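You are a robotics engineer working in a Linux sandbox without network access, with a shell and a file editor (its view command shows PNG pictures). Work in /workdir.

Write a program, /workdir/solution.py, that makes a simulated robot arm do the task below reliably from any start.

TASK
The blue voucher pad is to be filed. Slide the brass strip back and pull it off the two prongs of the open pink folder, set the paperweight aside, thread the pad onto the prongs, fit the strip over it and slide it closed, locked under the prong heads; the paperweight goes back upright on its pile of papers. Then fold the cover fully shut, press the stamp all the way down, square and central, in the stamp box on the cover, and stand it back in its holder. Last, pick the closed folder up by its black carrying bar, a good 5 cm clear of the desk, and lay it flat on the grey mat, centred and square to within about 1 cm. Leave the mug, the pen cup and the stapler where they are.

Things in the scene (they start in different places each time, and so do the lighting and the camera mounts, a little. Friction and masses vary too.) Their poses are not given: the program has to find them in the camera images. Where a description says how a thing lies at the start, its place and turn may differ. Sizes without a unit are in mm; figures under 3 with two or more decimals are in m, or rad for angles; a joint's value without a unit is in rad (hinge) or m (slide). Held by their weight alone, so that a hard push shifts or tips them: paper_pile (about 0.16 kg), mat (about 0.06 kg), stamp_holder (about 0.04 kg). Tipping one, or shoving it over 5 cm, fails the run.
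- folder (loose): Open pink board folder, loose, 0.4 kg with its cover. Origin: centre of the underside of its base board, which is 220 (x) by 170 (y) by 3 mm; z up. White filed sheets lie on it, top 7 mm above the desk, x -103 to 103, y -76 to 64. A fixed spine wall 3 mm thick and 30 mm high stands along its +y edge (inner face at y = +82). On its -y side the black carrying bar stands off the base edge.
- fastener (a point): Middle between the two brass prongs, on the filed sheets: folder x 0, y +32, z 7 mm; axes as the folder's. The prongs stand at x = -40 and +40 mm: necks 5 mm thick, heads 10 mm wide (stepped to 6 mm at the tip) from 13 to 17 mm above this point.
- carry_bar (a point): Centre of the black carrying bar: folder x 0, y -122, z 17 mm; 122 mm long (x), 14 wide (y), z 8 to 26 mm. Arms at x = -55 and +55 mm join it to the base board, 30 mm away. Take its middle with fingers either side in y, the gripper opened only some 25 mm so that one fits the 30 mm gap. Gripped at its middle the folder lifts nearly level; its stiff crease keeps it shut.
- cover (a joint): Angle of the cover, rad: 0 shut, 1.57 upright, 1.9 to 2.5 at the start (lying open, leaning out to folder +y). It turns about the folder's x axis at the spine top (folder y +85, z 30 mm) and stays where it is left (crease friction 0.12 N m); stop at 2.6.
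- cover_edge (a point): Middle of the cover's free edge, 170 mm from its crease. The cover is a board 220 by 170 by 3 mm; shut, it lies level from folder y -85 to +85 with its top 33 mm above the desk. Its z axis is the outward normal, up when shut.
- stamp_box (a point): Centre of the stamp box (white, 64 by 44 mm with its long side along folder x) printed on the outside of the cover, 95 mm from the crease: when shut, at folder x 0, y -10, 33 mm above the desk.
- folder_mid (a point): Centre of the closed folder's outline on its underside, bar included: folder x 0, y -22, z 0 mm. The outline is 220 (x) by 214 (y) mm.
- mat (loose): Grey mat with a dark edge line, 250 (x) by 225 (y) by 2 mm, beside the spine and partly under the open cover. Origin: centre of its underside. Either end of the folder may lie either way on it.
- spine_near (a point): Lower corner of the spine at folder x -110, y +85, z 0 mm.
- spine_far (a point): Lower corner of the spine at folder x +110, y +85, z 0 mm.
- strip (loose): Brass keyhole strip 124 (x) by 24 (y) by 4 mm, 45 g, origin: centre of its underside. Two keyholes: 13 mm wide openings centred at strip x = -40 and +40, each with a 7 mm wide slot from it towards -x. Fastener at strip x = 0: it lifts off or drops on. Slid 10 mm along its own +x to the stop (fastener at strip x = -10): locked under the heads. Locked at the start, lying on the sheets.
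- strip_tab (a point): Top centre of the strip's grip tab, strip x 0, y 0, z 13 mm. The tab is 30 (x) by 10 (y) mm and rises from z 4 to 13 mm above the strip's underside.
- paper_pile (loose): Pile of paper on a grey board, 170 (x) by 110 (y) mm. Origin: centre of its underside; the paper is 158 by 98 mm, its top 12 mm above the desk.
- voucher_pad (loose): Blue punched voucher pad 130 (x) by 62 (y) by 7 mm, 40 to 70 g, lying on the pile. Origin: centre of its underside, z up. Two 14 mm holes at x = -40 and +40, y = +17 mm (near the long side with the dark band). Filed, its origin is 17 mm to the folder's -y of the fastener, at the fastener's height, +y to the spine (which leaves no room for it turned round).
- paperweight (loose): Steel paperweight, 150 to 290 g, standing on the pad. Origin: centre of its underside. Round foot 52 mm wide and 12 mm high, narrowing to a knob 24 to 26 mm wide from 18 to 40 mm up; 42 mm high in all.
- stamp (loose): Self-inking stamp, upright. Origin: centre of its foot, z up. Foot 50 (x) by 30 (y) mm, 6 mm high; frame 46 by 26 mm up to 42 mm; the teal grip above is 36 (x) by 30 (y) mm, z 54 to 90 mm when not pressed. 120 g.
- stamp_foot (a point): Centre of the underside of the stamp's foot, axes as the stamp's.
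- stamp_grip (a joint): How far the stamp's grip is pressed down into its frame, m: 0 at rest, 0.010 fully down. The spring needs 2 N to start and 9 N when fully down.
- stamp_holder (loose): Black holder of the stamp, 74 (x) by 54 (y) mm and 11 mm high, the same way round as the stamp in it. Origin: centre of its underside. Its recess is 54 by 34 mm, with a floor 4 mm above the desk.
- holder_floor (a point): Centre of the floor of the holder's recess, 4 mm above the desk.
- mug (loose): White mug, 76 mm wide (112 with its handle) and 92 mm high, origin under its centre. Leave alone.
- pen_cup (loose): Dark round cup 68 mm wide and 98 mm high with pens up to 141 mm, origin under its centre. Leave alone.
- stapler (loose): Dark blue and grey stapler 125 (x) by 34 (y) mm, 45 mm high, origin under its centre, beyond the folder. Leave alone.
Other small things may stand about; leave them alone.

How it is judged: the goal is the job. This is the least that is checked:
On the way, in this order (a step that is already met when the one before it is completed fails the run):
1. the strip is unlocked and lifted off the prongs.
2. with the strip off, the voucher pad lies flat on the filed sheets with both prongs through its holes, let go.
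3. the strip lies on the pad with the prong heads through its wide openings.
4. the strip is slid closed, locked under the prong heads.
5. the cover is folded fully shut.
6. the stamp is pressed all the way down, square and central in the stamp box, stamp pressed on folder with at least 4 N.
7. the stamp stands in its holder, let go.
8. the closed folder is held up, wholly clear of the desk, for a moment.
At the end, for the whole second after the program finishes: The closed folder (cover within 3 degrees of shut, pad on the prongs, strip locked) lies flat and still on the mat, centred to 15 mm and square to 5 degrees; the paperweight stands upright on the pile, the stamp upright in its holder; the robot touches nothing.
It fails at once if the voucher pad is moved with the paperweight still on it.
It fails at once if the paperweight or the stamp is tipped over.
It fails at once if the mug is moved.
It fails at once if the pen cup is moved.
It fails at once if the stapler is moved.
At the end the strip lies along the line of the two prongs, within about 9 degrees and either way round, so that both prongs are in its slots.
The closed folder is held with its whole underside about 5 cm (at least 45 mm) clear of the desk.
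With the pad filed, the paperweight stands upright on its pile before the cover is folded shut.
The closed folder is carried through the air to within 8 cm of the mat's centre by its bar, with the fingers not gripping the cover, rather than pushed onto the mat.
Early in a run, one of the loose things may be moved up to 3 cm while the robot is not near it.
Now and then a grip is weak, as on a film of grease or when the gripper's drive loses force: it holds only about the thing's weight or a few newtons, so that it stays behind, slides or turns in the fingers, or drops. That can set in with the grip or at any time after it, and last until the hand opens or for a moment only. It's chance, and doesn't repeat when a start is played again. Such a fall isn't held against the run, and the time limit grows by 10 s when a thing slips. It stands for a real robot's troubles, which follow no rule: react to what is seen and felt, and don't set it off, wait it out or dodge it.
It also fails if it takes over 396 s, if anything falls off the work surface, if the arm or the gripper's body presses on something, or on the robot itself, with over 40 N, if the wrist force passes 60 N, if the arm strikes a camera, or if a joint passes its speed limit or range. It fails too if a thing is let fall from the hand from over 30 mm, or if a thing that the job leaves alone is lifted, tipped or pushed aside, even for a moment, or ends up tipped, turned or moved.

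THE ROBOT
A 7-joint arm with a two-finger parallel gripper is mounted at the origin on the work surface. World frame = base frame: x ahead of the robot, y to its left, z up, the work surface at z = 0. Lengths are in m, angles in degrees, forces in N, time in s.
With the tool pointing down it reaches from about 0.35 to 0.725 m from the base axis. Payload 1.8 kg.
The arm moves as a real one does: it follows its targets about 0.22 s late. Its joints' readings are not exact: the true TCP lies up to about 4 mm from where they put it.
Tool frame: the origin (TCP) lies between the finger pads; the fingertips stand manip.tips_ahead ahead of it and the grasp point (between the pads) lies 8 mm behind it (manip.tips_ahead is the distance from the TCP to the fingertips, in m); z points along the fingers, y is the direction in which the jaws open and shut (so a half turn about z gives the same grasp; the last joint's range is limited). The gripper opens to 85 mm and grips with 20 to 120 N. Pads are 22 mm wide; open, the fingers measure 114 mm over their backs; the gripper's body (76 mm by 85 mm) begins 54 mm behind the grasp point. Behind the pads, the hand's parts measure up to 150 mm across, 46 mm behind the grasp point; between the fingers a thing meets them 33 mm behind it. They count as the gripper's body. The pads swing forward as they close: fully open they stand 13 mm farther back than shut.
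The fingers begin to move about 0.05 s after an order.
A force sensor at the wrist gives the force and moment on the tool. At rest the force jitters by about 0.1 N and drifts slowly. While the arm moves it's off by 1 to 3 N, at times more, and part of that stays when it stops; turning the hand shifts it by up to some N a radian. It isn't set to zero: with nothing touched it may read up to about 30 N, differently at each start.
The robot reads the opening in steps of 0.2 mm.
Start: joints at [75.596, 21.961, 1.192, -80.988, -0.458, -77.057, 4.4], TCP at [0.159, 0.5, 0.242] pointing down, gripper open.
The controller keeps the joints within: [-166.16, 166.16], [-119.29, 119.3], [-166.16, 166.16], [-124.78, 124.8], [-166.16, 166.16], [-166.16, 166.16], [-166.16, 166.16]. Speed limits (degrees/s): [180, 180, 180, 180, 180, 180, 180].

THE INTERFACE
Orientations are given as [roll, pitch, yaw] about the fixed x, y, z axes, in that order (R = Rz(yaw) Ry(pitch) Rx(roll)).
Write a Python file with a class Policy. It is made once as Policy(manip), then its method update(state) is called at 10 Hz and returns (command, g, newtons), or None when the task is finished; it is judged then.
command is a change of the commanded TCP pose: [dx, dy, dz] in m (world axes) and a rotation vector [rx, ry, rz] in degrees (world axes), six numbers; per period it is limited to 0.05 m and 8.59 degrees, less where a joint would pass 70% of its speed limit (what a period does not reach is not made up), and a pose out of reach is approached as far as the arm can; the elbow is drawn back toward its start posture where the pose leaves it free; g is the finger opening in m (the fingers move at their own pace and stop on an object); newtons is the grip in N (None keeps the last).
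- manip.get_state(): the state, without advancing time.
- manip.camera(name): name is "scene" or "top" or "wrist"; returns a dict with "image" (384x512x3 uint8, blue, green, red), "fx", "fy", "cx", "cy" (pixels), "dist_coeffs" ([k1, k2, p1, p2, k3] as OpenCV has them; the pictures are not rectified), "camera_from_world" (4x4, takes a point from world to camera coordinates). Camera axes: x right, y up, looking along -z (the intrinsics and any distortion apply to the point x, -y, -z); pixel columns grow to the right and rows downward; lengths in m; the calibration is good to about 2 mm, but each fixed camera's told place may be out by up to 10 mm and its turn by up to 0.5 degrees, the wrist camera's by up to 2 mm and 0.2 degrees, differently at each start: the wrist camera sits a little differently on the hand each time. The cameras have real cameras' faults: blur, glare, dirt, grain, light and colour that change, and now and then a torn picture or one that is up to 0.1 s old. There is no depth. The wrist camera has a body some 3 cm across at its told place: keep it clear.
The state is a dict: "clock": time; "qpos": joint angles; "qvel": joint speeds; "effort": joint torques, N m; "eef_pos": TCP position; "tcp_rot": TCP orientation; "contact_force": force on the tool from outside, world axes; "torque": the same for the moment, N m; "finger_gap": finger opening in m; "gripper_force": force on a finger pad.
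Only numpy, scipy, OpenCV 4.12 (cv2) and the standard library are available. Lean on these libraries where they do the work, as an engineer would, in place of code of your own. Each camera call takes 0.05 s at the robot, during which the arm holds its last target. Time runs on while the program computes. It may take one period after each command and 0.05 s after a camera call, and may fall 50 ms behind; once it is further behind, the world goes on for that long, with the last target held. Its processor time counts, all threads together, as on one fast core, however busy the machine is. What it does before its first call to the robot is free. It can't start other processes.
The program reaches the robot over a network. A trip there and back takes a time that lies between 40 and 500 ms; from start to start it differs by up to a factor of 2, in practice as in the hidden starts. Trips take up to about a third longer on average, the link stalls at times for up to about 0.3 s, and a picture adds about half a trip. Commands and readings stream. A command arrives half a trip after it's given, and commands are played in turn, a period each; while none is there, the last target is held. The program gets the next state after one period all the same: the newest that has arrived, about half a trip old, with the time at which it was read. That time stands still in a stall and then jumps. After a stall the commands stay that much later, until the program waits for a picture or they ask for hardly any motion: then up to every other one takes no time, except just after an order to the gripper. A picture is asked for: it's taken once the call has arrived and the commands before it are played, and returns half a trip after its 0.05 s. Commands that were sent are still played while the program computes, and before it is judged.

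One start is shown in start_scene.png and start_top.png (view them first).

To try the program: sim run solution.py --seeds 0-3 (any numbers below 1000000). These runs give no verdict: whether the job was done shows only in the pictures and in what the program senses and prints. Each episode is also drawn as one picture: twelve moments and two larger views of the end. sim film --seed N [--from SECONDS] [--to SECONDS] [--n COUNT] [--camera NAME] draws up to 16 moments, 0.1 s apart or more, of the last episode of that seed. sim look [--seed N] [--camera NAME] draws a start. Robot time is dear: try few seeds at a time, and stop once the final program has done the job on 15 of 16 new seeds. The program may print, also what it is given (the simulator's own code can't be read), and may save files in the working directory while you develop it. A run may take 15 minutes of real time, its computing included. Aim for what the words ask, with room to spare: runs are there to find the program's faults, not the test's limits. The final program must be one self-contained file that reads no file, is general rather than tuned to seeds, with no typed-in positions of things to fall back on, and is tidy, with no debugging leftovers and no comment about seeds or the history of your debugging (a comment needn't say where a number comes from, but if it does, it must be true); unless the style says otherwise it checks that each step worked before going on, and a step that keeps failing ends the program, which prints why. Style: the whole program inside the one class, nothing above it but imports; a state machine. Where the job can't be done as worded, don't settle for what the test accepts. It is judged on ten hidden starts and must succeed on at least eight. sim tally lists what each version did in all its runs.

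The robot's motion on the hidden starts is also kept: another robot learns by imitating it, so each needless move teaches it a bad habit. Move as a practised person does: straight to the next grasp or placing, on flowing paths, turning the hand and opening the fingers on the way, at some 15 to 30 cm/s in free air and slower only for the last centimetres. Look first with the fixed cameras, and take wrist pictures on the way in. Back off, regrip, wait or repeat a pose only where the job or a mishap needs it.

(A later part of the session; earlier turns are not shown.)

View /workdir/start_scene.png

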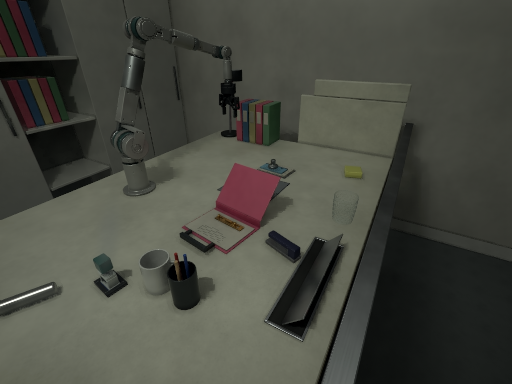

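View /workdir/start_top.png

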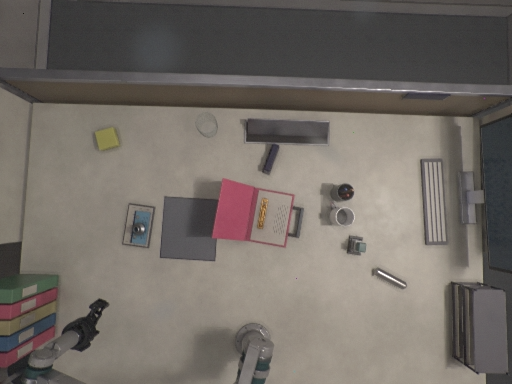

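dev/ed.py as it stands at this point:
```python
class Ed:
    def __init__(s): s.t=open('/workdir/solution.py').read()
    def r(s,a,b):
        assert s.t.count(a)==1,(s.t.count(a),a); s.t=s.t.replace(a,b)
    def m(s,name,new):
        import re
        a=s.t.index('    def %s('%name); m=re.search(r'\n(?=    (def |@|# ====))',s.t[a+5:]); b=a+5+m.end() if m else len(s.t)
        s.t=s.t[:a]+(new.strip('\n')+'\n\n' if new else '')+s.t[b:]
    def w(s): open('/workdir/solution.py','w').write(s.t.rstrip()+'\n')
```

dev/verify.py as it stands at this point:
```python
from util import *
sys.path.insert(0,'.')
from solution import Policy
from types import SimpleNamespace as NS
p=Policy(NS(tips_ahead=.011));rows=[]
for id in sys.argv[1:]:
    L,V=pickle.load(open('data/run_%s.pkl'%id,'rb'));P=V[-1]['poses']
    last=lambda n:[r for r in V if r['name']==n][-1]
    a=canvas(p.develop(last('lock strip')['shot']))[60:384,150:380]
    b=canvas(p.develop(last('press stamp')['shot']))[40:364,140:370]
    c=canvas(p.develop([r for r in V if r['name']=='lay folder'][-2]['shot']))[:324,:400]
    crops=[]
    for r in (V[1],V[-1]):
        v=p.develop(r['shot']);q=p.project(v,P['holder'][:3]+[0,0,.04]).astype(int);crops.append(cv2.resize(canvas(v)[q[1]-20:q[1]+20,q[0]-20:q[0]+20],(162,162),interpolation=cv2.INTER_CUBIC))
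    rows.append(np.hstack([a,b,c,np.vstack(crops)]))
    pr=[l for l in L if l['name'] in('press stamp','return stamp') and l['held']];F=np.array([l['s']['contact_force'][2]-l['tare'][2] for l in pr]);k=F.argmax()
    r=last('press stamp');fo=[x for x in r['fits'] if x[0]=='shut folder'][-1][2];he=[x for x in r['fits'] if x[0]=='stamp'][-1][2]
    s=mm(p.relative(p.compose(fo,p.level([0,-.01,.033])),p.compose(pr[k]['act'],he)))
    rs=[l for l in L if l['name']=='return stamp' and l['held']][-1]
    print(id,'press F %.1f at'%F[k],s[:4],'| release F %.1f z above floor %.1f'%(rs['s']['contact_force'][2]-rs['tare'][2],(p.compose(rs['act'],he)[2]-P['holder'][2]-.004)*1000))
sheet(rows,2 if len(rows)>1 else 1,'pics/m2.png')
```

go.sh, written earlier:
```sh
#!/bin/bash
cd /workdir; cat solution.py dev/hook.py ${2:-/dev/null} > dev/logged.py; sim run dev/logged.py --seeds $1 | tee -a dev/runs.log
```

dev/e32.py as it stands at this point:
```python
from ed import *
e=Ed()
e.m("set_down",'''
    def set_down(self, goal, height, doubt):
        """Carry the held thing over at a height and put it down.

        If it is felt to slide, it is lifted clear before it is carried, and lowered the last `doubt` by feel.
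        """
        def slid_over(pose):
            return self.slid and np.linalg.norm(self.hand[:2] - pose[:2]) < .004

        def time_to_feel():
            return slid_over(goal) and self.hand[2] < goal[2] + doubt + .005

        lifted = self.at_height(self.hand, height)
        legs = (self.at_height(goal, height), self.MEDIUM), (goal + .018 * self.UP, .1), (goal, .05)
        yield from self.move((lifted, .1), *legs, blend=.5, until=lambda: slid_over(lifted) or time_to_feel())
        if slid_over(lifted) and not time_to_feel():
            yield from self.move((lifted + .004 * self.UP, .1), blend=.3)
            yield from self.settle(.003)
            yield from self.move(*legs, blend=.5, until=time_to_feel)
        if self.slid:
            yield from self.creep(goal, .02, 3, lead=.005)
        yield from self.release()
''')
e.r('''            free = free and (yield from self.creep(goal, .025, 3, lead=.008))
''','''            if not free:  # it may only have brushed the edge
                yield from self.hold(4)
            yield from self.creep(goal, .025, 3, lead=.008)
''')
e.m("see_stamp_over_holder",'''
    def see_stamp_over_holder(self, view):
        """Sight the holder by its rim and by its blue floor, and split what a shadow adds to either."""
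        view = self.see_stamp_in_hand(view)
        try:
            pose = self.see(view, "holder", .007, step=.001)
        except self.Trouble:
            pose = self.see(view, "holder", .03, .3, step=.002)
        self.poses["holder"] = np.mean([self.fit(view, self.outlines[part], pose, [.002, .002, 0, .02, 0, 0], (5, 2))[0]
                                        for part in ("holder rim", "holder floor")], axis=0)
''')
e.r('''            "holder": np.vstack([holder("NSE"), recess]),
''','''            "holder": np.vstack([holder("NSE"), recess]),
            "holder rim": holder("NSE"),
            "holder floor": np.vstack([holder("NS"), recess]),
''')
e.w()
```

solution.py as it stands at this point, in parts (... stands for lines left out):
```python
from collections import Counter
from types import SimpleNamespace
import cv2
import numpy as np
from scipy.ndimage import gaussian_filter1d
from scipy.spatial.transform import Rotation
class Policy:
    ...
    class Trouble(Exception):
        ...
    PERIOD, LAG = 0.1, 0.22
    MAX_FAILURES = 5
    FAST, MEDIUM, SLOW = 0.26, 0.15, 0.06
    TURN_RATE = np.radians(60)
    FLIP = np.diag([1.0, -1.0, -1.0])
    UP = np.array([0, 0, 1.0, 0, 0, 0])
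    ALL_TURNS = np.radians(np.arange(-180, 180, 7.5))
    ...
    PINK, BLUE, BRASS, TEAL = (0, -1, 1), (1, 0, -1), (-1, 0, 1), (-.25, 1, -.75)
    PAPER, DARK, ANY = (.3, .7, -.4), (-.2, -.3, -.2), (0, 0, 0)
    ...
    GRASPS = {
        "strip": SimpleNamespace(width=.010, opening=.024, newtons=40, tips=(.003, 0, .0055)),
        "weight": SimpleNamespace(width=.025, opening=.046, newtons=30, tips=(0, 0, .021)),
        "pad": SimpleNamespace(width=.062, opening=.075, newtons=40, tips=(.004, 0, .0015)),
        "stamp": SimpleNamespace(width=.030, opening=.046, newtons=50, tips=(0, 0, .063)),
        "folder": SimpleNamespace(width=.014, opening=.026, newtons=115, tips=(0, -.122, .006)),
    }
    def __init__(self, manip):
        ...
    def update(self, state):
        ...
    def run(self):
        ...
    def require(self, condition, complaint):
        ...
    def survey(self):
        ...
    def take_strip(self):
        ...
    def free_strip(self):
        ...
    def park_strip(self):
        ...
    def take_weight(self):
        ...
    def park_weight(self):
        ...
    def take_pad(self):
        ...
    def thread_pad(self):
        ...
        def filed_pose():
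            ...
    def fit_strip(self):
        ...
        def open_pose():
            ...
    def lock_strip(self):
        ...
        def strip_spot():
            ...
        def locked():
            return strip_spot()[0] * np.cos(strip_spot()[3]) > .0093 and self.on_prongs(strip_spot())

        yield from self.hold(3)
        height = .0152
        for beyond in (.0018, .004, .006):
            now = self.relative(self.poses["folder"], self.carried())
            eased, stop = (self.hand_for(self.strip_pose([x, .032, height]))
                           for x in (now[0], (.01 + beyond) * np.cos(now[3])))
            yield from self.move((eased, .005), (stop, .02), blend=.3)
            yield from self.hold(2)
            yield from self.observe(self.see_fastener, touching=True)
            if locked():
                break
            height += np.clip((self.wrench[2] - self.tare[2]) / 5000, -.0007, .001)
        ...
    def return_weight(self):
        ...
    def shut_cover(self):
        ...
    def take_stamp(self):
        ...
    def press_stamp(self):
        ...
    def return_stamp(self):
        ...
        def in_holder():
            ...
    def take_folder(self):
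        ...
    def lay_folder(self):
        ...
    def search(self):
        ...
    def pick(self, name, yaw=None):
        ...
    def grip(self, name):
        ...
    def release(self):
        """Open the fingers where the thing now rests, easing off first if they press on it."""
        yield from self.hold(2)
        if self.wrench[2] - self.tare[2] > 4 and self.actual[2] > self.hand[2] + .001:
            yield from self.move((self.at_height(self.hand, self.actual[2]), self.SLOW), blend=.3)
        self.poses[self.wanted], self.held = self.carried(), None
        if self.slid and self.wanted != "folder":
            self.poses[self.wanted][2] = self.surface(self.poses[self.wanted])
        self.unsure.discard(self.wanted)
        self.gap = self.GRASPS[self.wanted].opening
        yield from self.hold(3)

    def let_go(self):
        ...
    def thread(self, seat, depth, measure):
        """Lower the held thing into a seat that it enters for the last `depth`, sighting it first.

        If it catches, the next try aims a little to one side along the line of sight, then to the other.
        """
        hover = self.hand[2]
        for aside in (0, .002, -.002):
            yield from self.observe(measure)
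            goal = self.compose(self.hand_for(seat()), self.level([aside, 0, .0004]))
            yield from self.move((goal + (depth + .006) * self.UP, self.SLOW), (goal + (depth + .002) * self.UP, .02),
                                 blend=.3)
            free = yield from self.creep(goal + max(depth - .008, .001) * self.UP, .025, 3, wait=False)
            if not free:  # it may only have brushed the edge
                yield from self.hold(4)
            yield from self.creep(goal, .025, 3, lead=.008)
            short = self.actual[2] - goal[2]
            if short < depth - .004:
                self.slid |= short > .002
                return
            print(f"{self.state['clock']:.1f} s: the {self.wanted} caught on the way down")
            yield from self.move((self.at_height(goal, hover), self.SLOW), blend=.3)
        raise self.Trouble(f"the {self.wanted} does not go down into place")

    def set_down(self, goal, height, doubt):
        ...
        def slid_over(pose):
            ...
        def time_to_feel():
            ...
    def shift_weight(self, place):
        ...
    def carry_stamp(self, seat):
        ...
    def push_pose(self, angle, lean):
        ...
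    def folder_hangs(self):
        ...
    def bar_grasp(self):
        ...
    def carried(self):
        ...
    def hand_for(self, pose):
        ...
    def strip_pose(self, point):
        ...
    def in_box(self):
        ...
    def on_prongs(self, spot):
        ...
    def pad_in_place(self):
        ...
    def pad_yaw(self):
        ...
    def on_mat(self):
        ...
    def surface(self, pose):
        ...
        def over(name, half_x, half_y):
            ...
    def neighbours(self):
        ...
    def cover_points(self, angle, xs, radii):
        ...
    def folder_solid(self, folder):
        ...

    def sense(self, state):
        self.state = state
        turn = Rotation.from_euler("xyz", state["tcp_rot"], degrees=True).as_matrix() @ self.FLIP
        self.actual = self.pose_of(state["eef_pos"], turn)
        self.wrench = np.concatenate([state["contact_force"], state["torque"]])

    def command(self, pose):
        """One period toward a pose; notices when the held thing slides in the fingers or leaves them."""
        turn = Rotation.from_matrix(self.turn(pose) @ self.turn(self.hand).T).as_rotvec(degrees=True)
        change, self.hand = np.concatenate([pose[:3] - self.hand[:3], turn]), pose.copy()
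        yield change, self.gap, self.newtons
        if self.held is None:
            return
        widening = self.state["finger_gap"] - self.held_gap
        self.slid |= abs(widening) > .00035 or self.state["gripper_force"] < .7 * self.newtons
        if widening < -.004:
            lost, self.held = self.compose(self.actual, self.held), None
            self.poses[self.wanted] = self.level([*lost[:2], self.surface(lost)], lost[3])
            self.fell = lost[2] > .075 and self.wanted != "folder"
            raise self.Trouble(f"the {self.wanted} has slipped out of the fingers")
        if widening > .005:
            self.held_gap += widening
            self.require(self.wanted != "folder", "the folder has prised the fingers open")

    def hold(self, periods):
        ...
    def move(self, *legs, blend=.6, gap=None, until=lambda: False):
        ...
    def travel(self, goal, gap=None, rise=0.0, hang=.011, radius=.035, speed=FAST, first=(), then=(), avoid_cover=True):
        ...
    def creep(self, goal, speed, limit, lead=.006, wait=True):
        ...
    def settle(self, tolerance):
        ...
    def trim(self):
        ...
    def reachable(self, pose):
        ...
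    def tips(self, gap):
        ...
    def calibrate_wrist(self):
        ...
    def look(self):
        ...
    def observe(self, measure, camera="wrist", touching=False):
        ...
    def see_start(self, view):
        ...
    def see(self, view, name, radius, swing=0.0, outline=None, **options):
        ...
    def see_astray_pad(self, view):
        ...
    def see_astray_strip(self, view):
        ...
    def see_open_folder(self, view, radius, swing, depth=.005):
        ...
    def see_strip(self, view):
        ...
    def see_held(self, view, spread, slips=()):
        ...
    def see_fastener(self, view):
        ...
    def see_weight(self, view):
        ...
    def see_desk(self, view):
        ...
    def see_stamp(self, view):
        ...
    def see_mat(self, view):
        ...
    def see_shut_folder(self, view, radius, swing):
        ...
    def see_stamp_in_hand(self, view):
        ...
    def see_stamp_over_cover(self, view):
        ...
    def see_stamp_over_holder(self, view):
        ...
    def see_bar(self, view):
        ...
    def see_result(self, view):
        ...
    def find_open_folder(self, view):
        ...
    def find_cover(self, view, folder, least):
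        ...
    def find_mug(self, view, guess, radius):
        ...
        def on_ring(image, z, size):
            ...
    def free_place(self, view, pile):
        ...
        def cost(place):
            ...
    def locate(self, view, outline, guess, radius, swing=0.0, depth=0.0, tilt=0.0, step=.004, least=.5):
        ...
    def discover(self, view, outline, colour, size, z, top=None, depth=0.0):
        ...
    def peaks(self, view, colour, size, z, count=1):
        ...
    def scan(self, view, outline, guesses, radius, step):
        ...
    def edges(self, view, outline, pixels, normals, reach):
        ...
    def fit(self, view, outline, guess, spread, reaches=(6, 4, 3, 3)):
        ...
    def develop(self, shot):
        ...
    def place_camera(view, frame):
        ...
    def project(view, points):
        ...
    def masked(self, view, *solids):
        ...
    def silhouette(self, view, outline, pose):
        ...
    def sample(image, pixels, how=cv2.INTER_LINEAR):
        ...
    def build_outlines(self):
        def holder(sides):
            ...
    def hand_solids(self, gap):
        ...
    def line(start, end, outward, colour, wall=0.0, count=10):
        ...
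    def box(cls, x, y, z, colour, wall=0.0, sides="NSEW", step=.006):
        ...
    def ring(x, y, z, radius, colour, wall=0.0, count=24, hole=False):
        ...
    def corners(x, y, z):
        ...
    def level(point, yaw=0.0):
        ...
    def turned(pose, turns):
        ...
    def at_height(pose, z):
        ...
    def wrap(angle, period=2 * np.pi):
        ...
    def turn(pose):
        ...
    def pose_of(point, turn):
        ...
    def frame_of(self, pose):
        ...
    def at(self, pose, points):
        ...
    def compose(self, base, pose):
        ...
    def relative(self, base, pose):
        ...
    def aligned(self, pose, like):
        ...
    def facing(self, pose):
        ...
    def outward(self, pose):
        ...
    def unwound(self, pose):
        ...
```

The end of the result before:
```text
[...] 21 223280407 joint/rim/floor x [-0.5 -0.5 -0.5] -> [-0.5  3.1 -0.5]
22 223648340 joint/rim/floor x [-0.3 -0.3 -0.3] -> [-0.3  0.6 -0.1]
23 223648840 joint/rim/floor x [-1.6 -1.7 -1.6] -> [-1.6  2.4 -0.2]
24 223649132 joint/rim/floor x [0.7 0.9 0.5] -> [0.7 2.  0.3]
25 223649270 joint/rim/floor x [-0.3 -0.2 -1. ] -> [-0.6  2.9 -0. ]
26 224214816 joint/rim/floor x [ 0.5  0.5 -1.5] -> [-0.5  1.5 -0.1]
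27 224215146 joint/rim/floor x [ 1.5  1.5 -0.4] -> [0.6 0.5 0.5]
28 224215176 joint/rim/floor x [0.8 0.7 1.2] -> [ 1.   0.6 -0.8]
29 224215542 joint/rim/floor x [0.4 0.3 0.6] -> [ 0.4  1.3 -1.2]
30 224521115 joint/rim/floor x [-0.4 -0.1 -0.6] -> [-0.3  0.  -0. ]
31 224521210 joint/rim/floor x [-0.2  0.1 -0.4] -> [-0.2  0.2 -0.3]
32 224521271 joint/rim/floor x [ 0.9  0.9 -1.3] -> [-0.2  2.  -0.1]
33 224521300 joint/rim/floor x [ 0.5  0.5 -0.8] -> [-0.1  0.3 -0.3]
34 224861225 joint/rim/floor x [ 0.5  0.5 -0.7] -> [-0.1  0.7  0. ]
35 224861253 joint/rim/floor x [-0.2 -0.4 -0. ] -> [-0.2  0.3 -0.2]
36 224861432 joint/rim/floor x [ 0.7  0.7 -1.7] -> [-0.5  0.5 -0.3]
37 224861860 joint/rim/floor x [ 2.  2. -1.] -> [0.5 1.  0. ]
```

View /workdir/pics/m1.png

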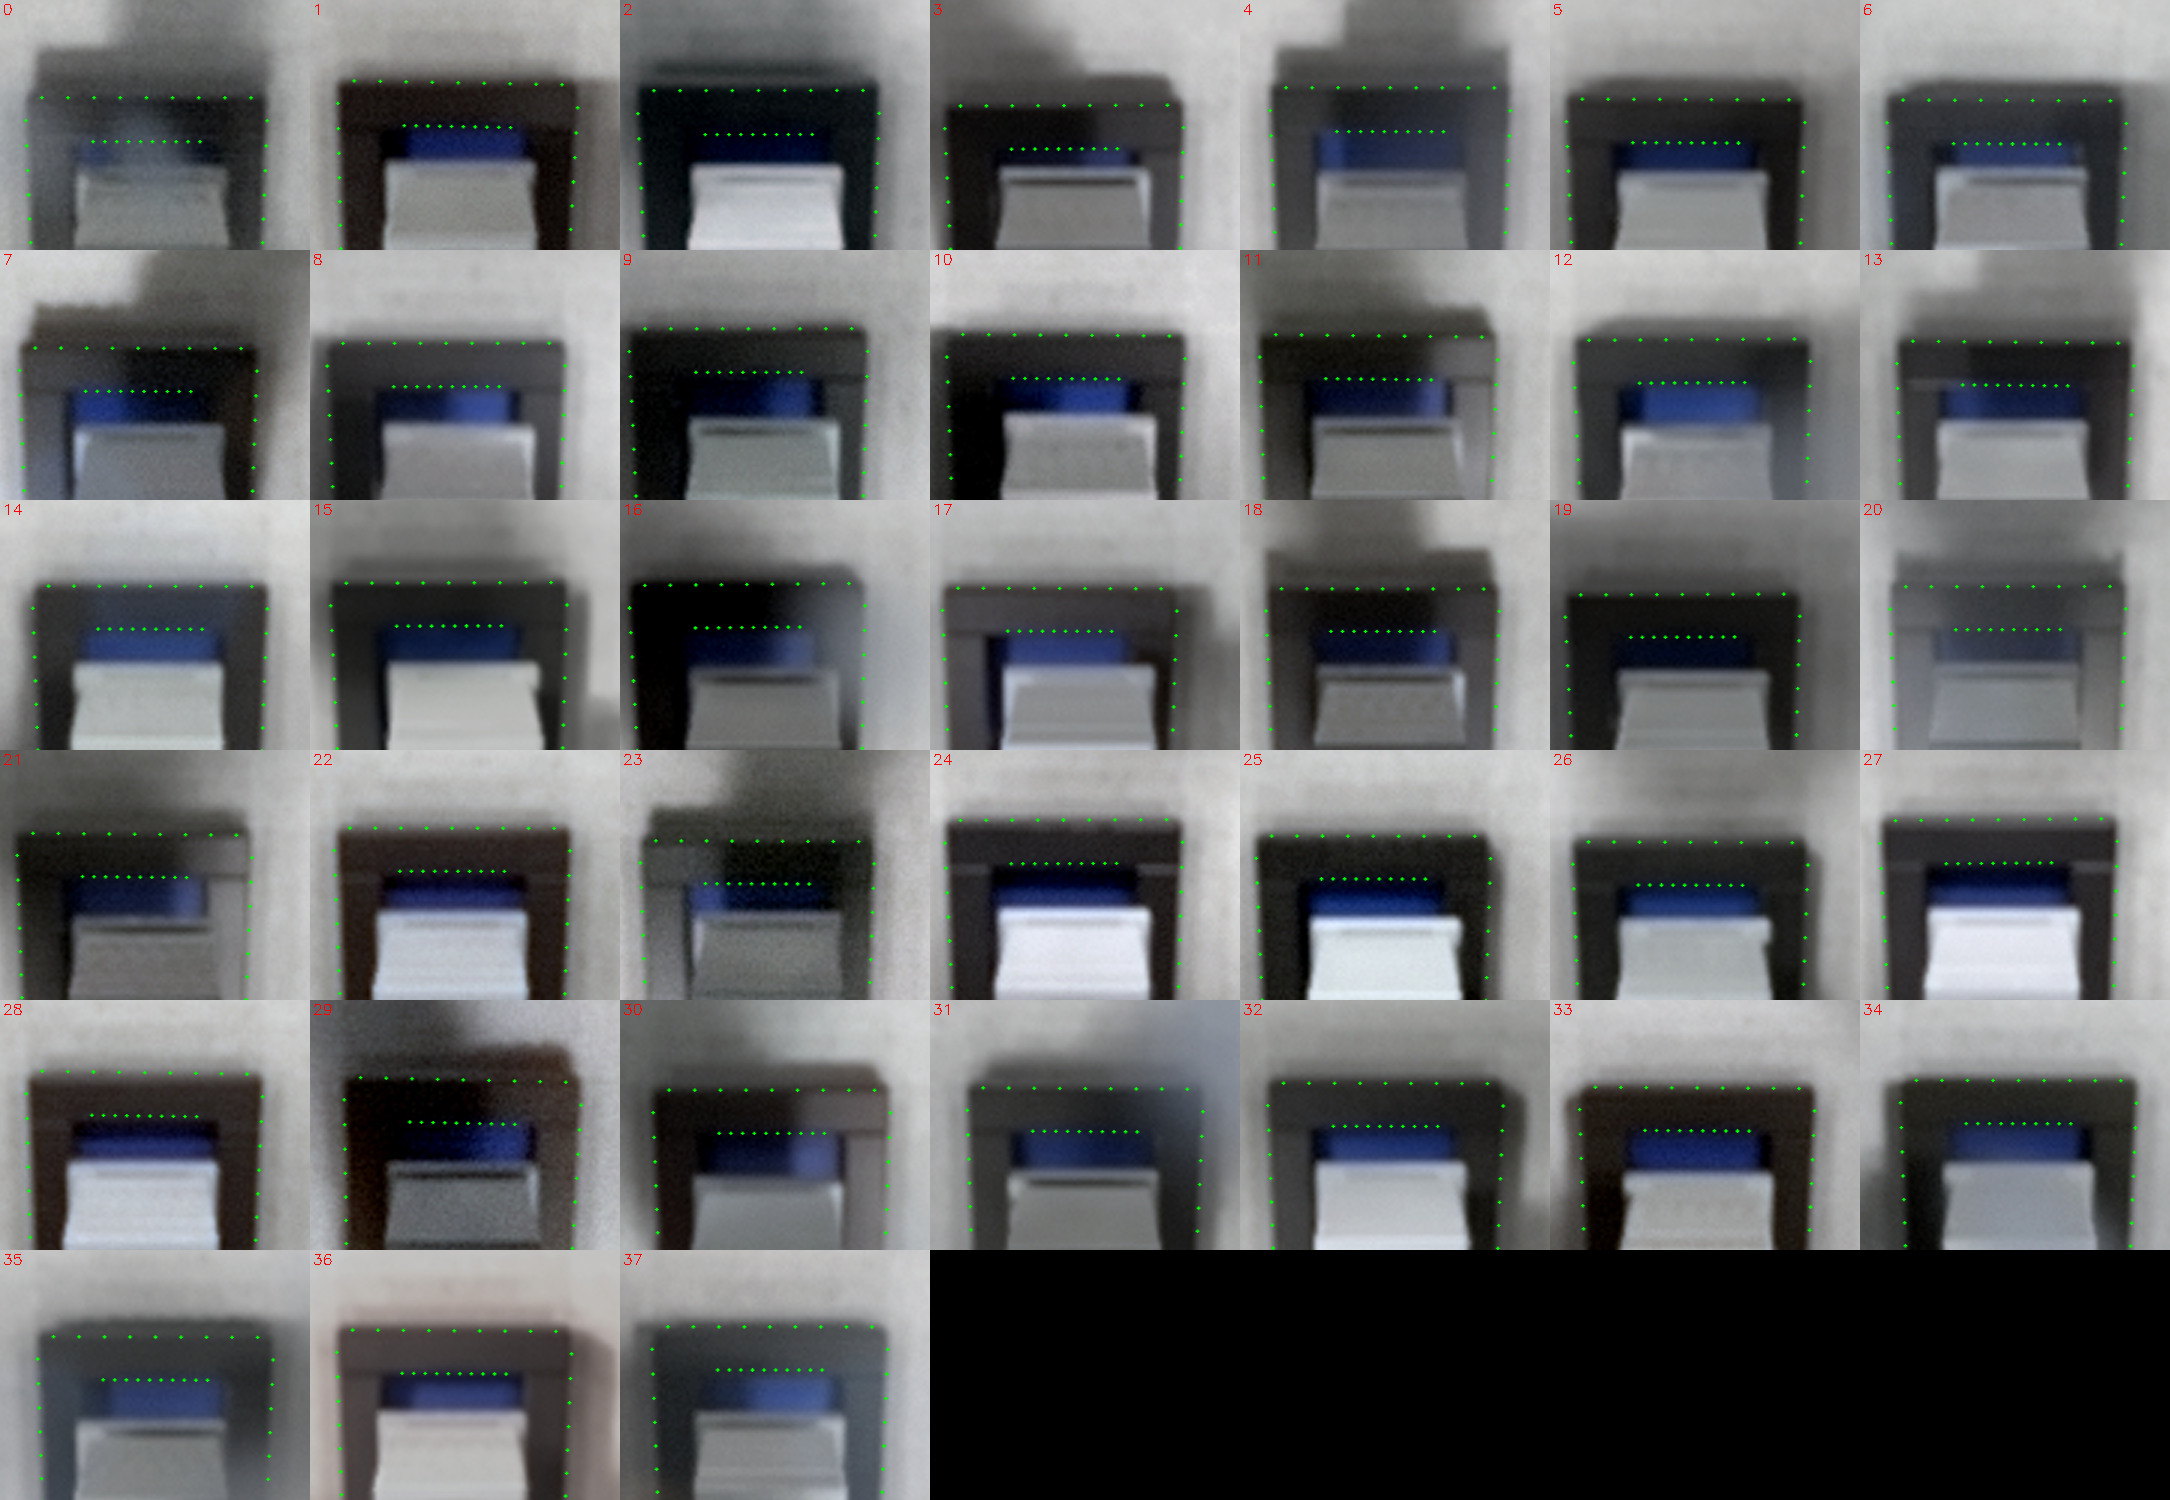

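```bash
cd /workdir && cat > dev/e33.py <<'E'
from ed import *
e=Ed()
e.r('''            if not free:  # it may only have brushed the edge
                yield from self.hold(4)
            yield from self.creep(goal, .025, 3, lead=.008)
            short = self.actual[2] - goal[2]
''','''            free = free and (yield from self.creep(goal, .025, 3, lead=.008))
            short = self.actual[2] - goal[2]
            if not free and short >= depth - .004:
                yield from self.hold(4)
                if self.pressing() < 2.5:  # it only brushed the edge
                    yield from self.creep(goal, .025, 3, lead=.008)
                    short = self.actual[2] - goal[2]
''')
e.t=e.t.replace("(self.wrench[2] - self.tare[2])","self.pressing()").replace("self.wrench[2] - self.tare[2]","self.pressing()")
e.r('''    def command(self, pose):''','''    def pressing(self):
        """How hard the hand presses down, in N."""
        return self.wrench[2] - self.tare[2]

    def command(self, pose):''')
e.w()
E
python3 dev/e33.py; grep -n "pressing()" solution.py; awk 'length>120{print NR": "$0}' solution.py; md5sum solution.py
I="224521210 224521300 224521115 224521271 224861432 224861860 224861253 224861225"; python3 dev/verify.py $I; python3 dev/check.py $I; cp pics/m2.png pics/m3.png; dev/go.sh 400-403 | cut -c1-200
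```

View /workdir/pics/m3.png

```text
237:            height += np.clip(self.pressing() / 5000, -.0007, .001)
397:        if self.pressing() > 4 and self.actual[2] > self.hand[2] + .001:
443:                if self.pressing() < 2.5:  # it only brushed the edge
687:            if self.pressing() > limit:
cb095bba46406123a196e2e51ca4937b  solution.py
224521210 press F 19.3 at [ -0.07  -0.15 -10.07   0.03] | release F -0.1 z above floor 0.5
224521300 press F 17.4 at [ 1.47 -0.73 -9.93  0.06] | release F 0.3 z above floor 0.8
224521115 press F 20.5 at [ 0.08 -0.24 -9.99  0.03] | release F -0.3 z above floor 1.2
224521271 press F 17.6 at [  1.98  -1.2  -10.35   0.1 ] | release F -0.2 z above floor 0.6
224861432 press F 19.8 at [  1.26  -0.21 -10.44   0.17] | release F -0.5 z above floor 1.2
224861860 press F 19.3 at [  0.86  -0.35 -10.07   0.07] | release F -0.0 z above floor 1.0
224861253 press F 20.1 at [ 0.46 -0.21 -9.6   0.06] | release F -0.0 z above floor 1.1
224861225 press F 18.4 at [ 1.37 -0.25 -9.8   0.04] | release F 0.6 z above floor 1.0
224521210 mug [-0.3 -0.1] pen cup [-0.3  0.1] holder [-0.6  0.1] lift 84 touch at 0 onmat [1.54 0.77 0.13] q1.00
224521300 mug [ 0. -0.] pen cup [-0.  -0.1] holder [-0.2  0.5] lift 84 touch at 0 onmat [1.88 0.27 0.04] q1.00
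224521115 mug [ 0. -0.] pen cup [0.2 0. ] holder [-0.1  0.9] lift 84 touch at 0 onmat [ 2.64 -2.21 -0.09] q1.00
224521271 mug [-0.4  0.8] pen cup [ 0.1 -0.5] holder [-1.3 -0.7] lift 84 touch at 0 onmat [ 1.86 -0.58 -0.09] q1.00
224861432 mug [-0.1  0.1] pen cup [-0.  0.] holder [-0.7 -0. ] lift 85 touch at 1 onmat [ 1.87  0.09 -0.34] q1.00
224861860 mug [-0.1  0.8] pen cup [-0.1 -0.1] holder [-2.3  3.4] lift 84 touch at 0 onmat [1.24 0.36 0.1 ] q1.00
224861253 mug [ 0.8 -0.8] pen cup [-0.9  0.5] holder [-0.6  0.3] lift 84 touch at 0 onmat [ 1.47 -0.49  0.13] q1.00
224861225 mug [0.1 0.1] pen cup [0.1 0. ] holder [-0.8  0.7] lift 84 touch at 0 onmat [0.58 0.53 0.02] q1.00
seed 400: ran (92.0 s, 0.47 s of it while the program computed)
  peaks (forces smoothed over 0.04 s; joint_speed as a share of its limit): {'wrist_N': 16.8, 'joint_speed': 0.22}
  printed:
    The job is done after 90.3 s.
    WEAK []
    RUN 226329319 survey@0.0 take strip@0.9 free strip@7.4 park strip@9.8 take weight@11.9 park weight@17.9 take pad@20.8 thread pad@23.6 take strip@30.8 fit strip@34.8 lock strip@39.1 take weight@42.
seed 401: ran (95.08 s, 0.41 s of it while the program computed)
  peaks (forces smoothed over 0.04 s; joint_speed as a share of its limit): {'wrist_N': 18.62, 'joint_speed': 0.24}
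  printed:
    The job is done after 93.2 s.
    WEAK []
    RUN 226329465 survey@0.0 take strip@1.1 free strip@7.8 park strip@10.4 take weight@12.4 park weight@18.8 take pad@21.5 thread pad@24.3 take strip@32.1 fit strip@36.3 lock strip@41.0 take weight@44
seed 402: ran (102.01 s, 0.46 s of it while the program computed)
  peaks (forces smoothed over 0.04 s; joint_speed as a share of its limit): {'wrist_N': 19.2, 'joint_speed': 0.21}
  printed:
    50.1 s, return weight: the weight has slipped out of the fingers
    The job is done after 100.3 s.
    WEAK [['free strip', 7.1, 55, 12.0], ['return weight', 49.1, 10, 7.2]]
    RUN 226329170 survey@0.0 take strip@0.8 free strip@6.7 park strip@9.1 take weight@13.2 park weight@19.3 take pad@22.1 thread pad@24.9 take strip@31.9 fit strip@35.9 lock strip@40.0 take weight@42.
seed 403: ran (96.25 s, 0.45 s of it while the program computed)
  peaks (forces smoothed over 0.04 s; joint_speed as a share of its limit): {'wrist_N': 18.74, 'joint_speed': 0.26}
  printed:
    The job is done after 94.6 s.
    WEAK []
    RUN 226329232 survey@0.0 take strip@0.9 free strip@7.3 park strip@9.6 take weight@11.7 park weight@18.1 take pad@20.9 thread pad@23.8 take strip@31.7 fit strip@36.2 lock strip@40.4 take weight@43.
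seed 400 drawn, picture: /workdir/pics/film_72_400.png
seed 401 drawn, picture: /workdir/pics/film_72_401.png
seed 402 drawn, picture: /workdir/pics/film_72_402.png
seed 403 drawn, picture: /workdir/pics/film_72_403.png
4 run
```

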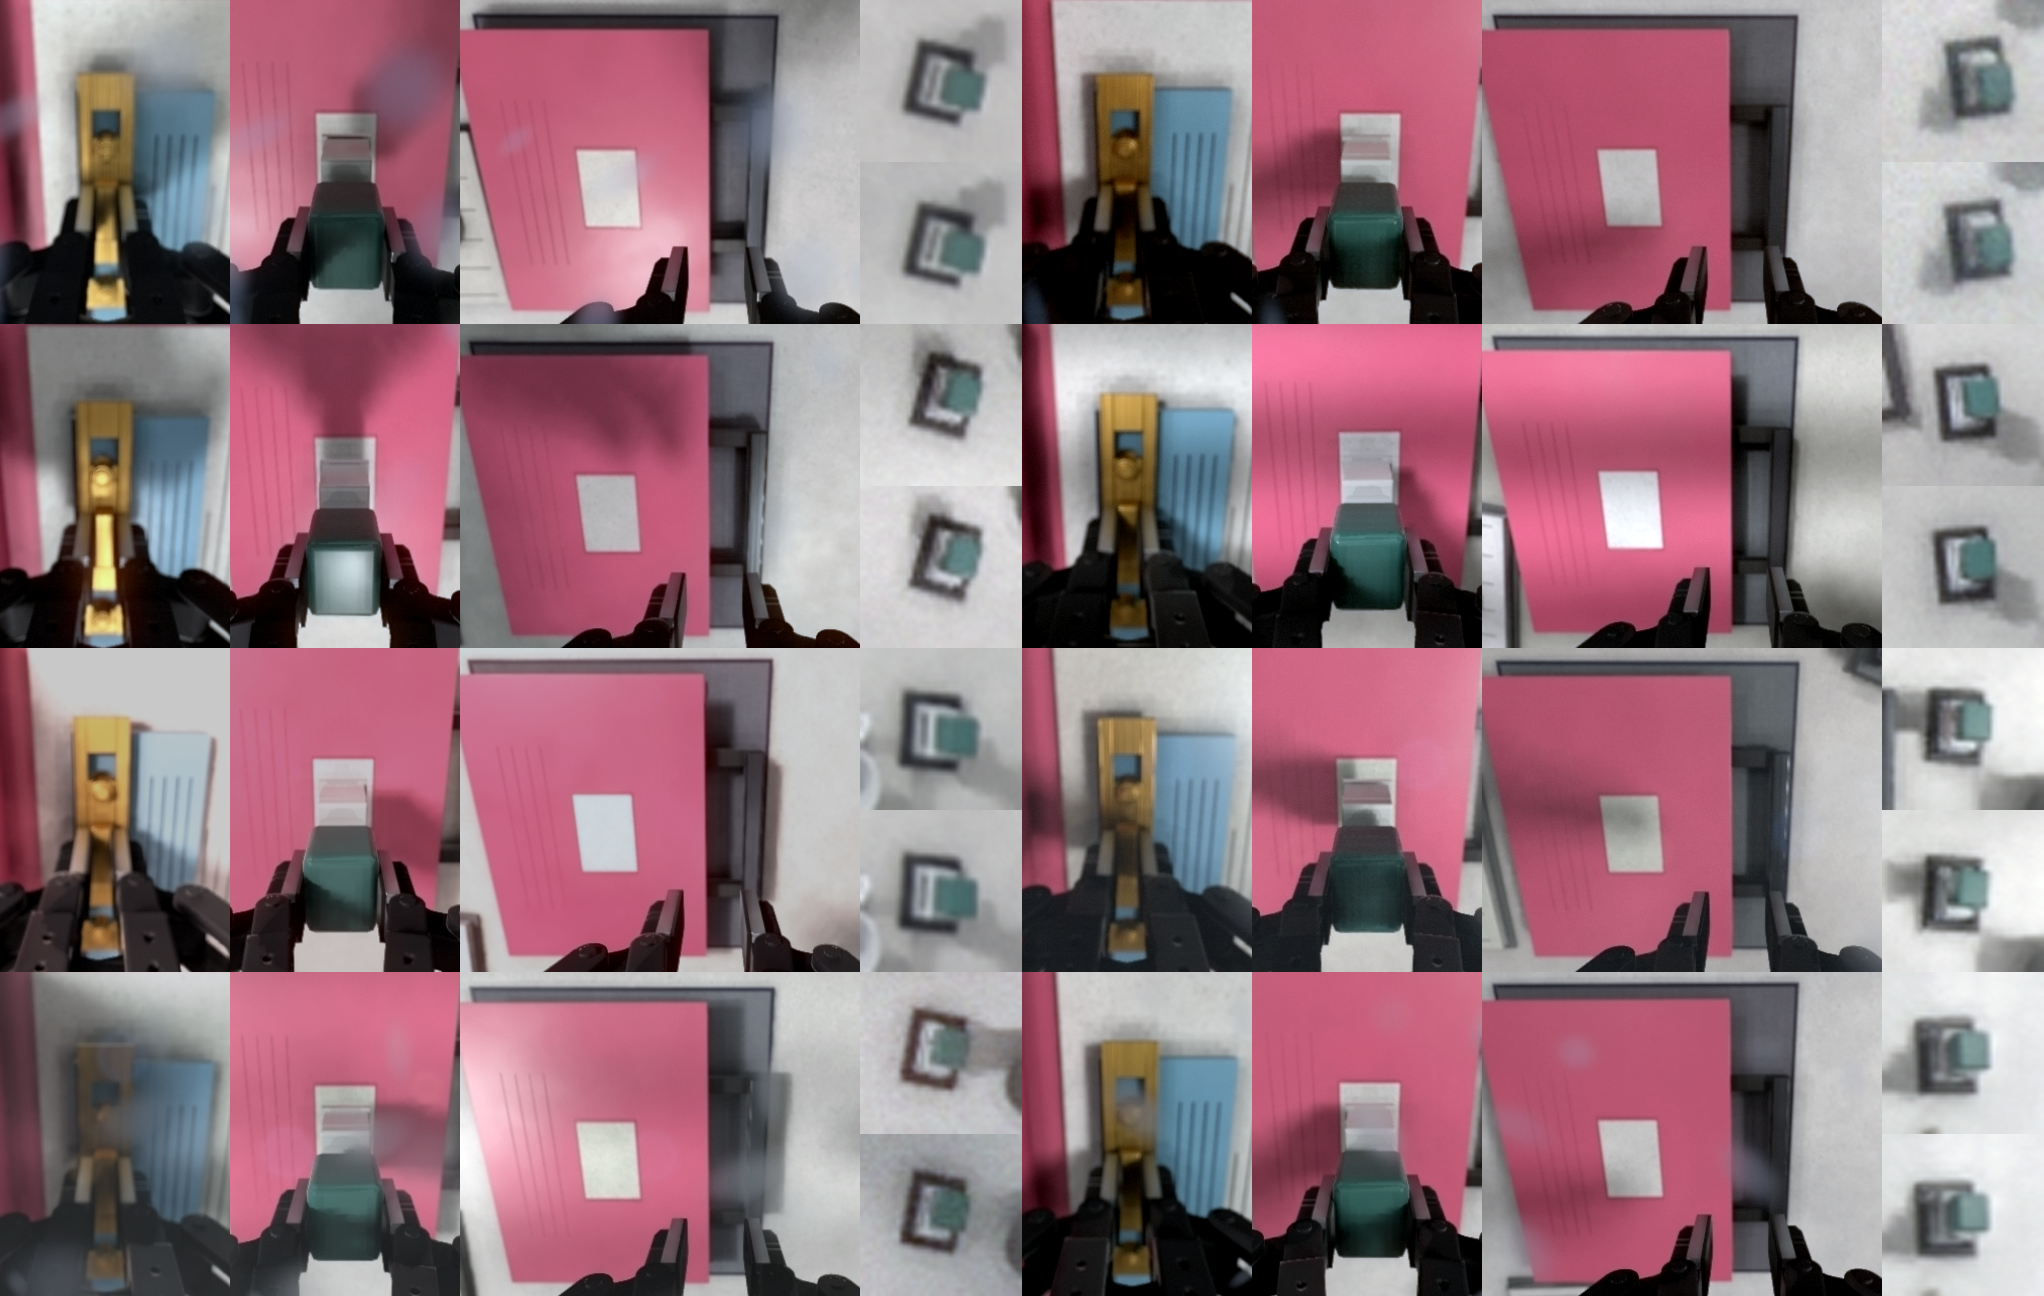

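```bash
cd /workdir && md5sum solution.py; dev/go.sh 404-407 | cut -c1-110; dev/go.sh 408-411 | cut -c1-110
```

```text
cb095bba46406123a196e2e51ca4937b  solution.py
seed 404: ran (100.96 s, 0.53 s of it while the program computed)
  peaks (forces smoothed over 0.04 s; joint_speed as a share of its limit): {'wrist_N': 19.85, 'joint_speed': 
  printed:
    The job is done after 99.2 s.
    WEAK [['fit strip', 35.4, 5, 3.5]]
    RUN 226611251 survey@0.0 take strip@0.9 free strip@7.2 park strip@9.6 take weight@11.8 park weight@18.0 ta
seed 405: ran (97.47 s, 0.45 s of it while the program computed)
  peaks (forces smoothed over 0.04 s; joint_speed as a share of its limit): {'wrist_N': 17.77, 'joint_speed': 
  printed:
    The job is done after 95.8 s.
    WEAK []
    RUN 226611555 survey@0.0 take strip@0.9 free strip@7.5 park strip@10.0 take weight@12.1 park weight@18.9 t
seed 406: ran (131.71 s, 0.47 s of it while the program computed)
  peaks (forces smoothed over 0.04 s; joint_speed as a share of its limit): {'wrist_N': 17.59, 'joint_speed': 
  printed:
    39.6 s, fit strip: the strip has slipped out of the fingers
    88.1 s: the stamp caught on the way down
    91.8 s: the stamp caught on the way down
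    95.7 s: the stamp caught on the way down
    96.5 s, return stamp: the stamp does not go down into place
    The job is done after 129.9 s.
    WEAK [['fit strip', 39.0, 7, 2.0]]
    RUN 226611421 survey@0.0 take strip@1.0 free strip@7.8 park strip@10.4 take weight@12.5 park weight@18.8 t
seed 407: ran (103.0 s, 0.47 s of it while the program computed)
  peaks (forces smoothed over 0.04 s; joint_speed as a share of its limit): {'wrist_N': 19.59, 'joint_speed': 
  printed:
    28.1 s, thread pad: the pad has slipped out of the fingers
    The job is done after 101.3 s.
    WEAK [['free strip', 7.8, 58, 10.3], ['thread pad', 27.3, 8, 2.0]]
    RUN 226611250 survey@0.0 take strip@0.9 free strip@7.6 park strip@10.2 take weight@14.5 park weight@21.3 t
seed 404 drawn, picture: /workdir/pics/film_76_404.png
seed 405 drawn, picture: /workdir/pics/film_76_405.png
seed 406 drawn, picture: /workdir/pics/film_76_406.png
seed 407 drawn, picture: /workdir/pics/film_76_407.png
4 run
seed 408: ran (96.97 s, 0.35 s of it while the program computed)
  peaks (forces smoothed over 0.04 s; joint_speed as a share of its limit): {'wrist_N': 21.03, 'joint_speed': 
  printed:
    The job is done after 95.2 s.
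    WEAK []
    RUN 227172666 survey@0.0 take strip@0.9 free strip@7.7 park strip@10.2 take weight@12.3 park weight@18.9 t
seed 409: ran (93.46 s, 0.37 s of it while the program computed)
  peaks (forces smoothed over 0.04 s; joint_speed as a share of its limit): {'wrist_N': 19.24, 'joint_speed': 
  printed:
    The job is done after 91.8 s.
    WEAK []
    RUN 227172257 survey@0.0 take strip@0.8 free strip@7.2 park strip@9.6 take weight@11.7 park weight@17.9 ta
seed 410: ran (93.93 s, 0.35 s of it while the program computed)
  peaks (forces smoothed over 0.04 s; joint_speed as a share of its limit): {'wrist_N': 19.02, 'joint_speed': 
  printed:
    The job is done after 92.2 s.
    WEAK []
    RUN 227172169 survey@0.0 take strip@0.8 free strip@6.7 park strip@9.1 take weight@11.2 park weight@17.2 ta
seed 411: ran (94.49 s, 0.34 s of it while the program computed)
  peaks (forces smoothed over 0.04 s; joint_speed as a share of its limit): {'wrist_N': 18.44, 'joint_speed': 
  printed:
    The job is done after 92.8 s.
    WEAK []
    RUN 227171790 survey@0.0 take strip@0.9 free strip@7.1 park strip@9.6 take weight@11.7 park weight@18.2 ta
seed 408 drawn, picture: /workdir/pics/film_80_408.png
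seed 409 drawn, picture: /workdir/pics/film_80_409.png
seed 410 drawn, picture: /workdir/pics/film_80_410.png
seed 411 drawn, picture: /workdir/pics/film_80_411.png
4 run
```

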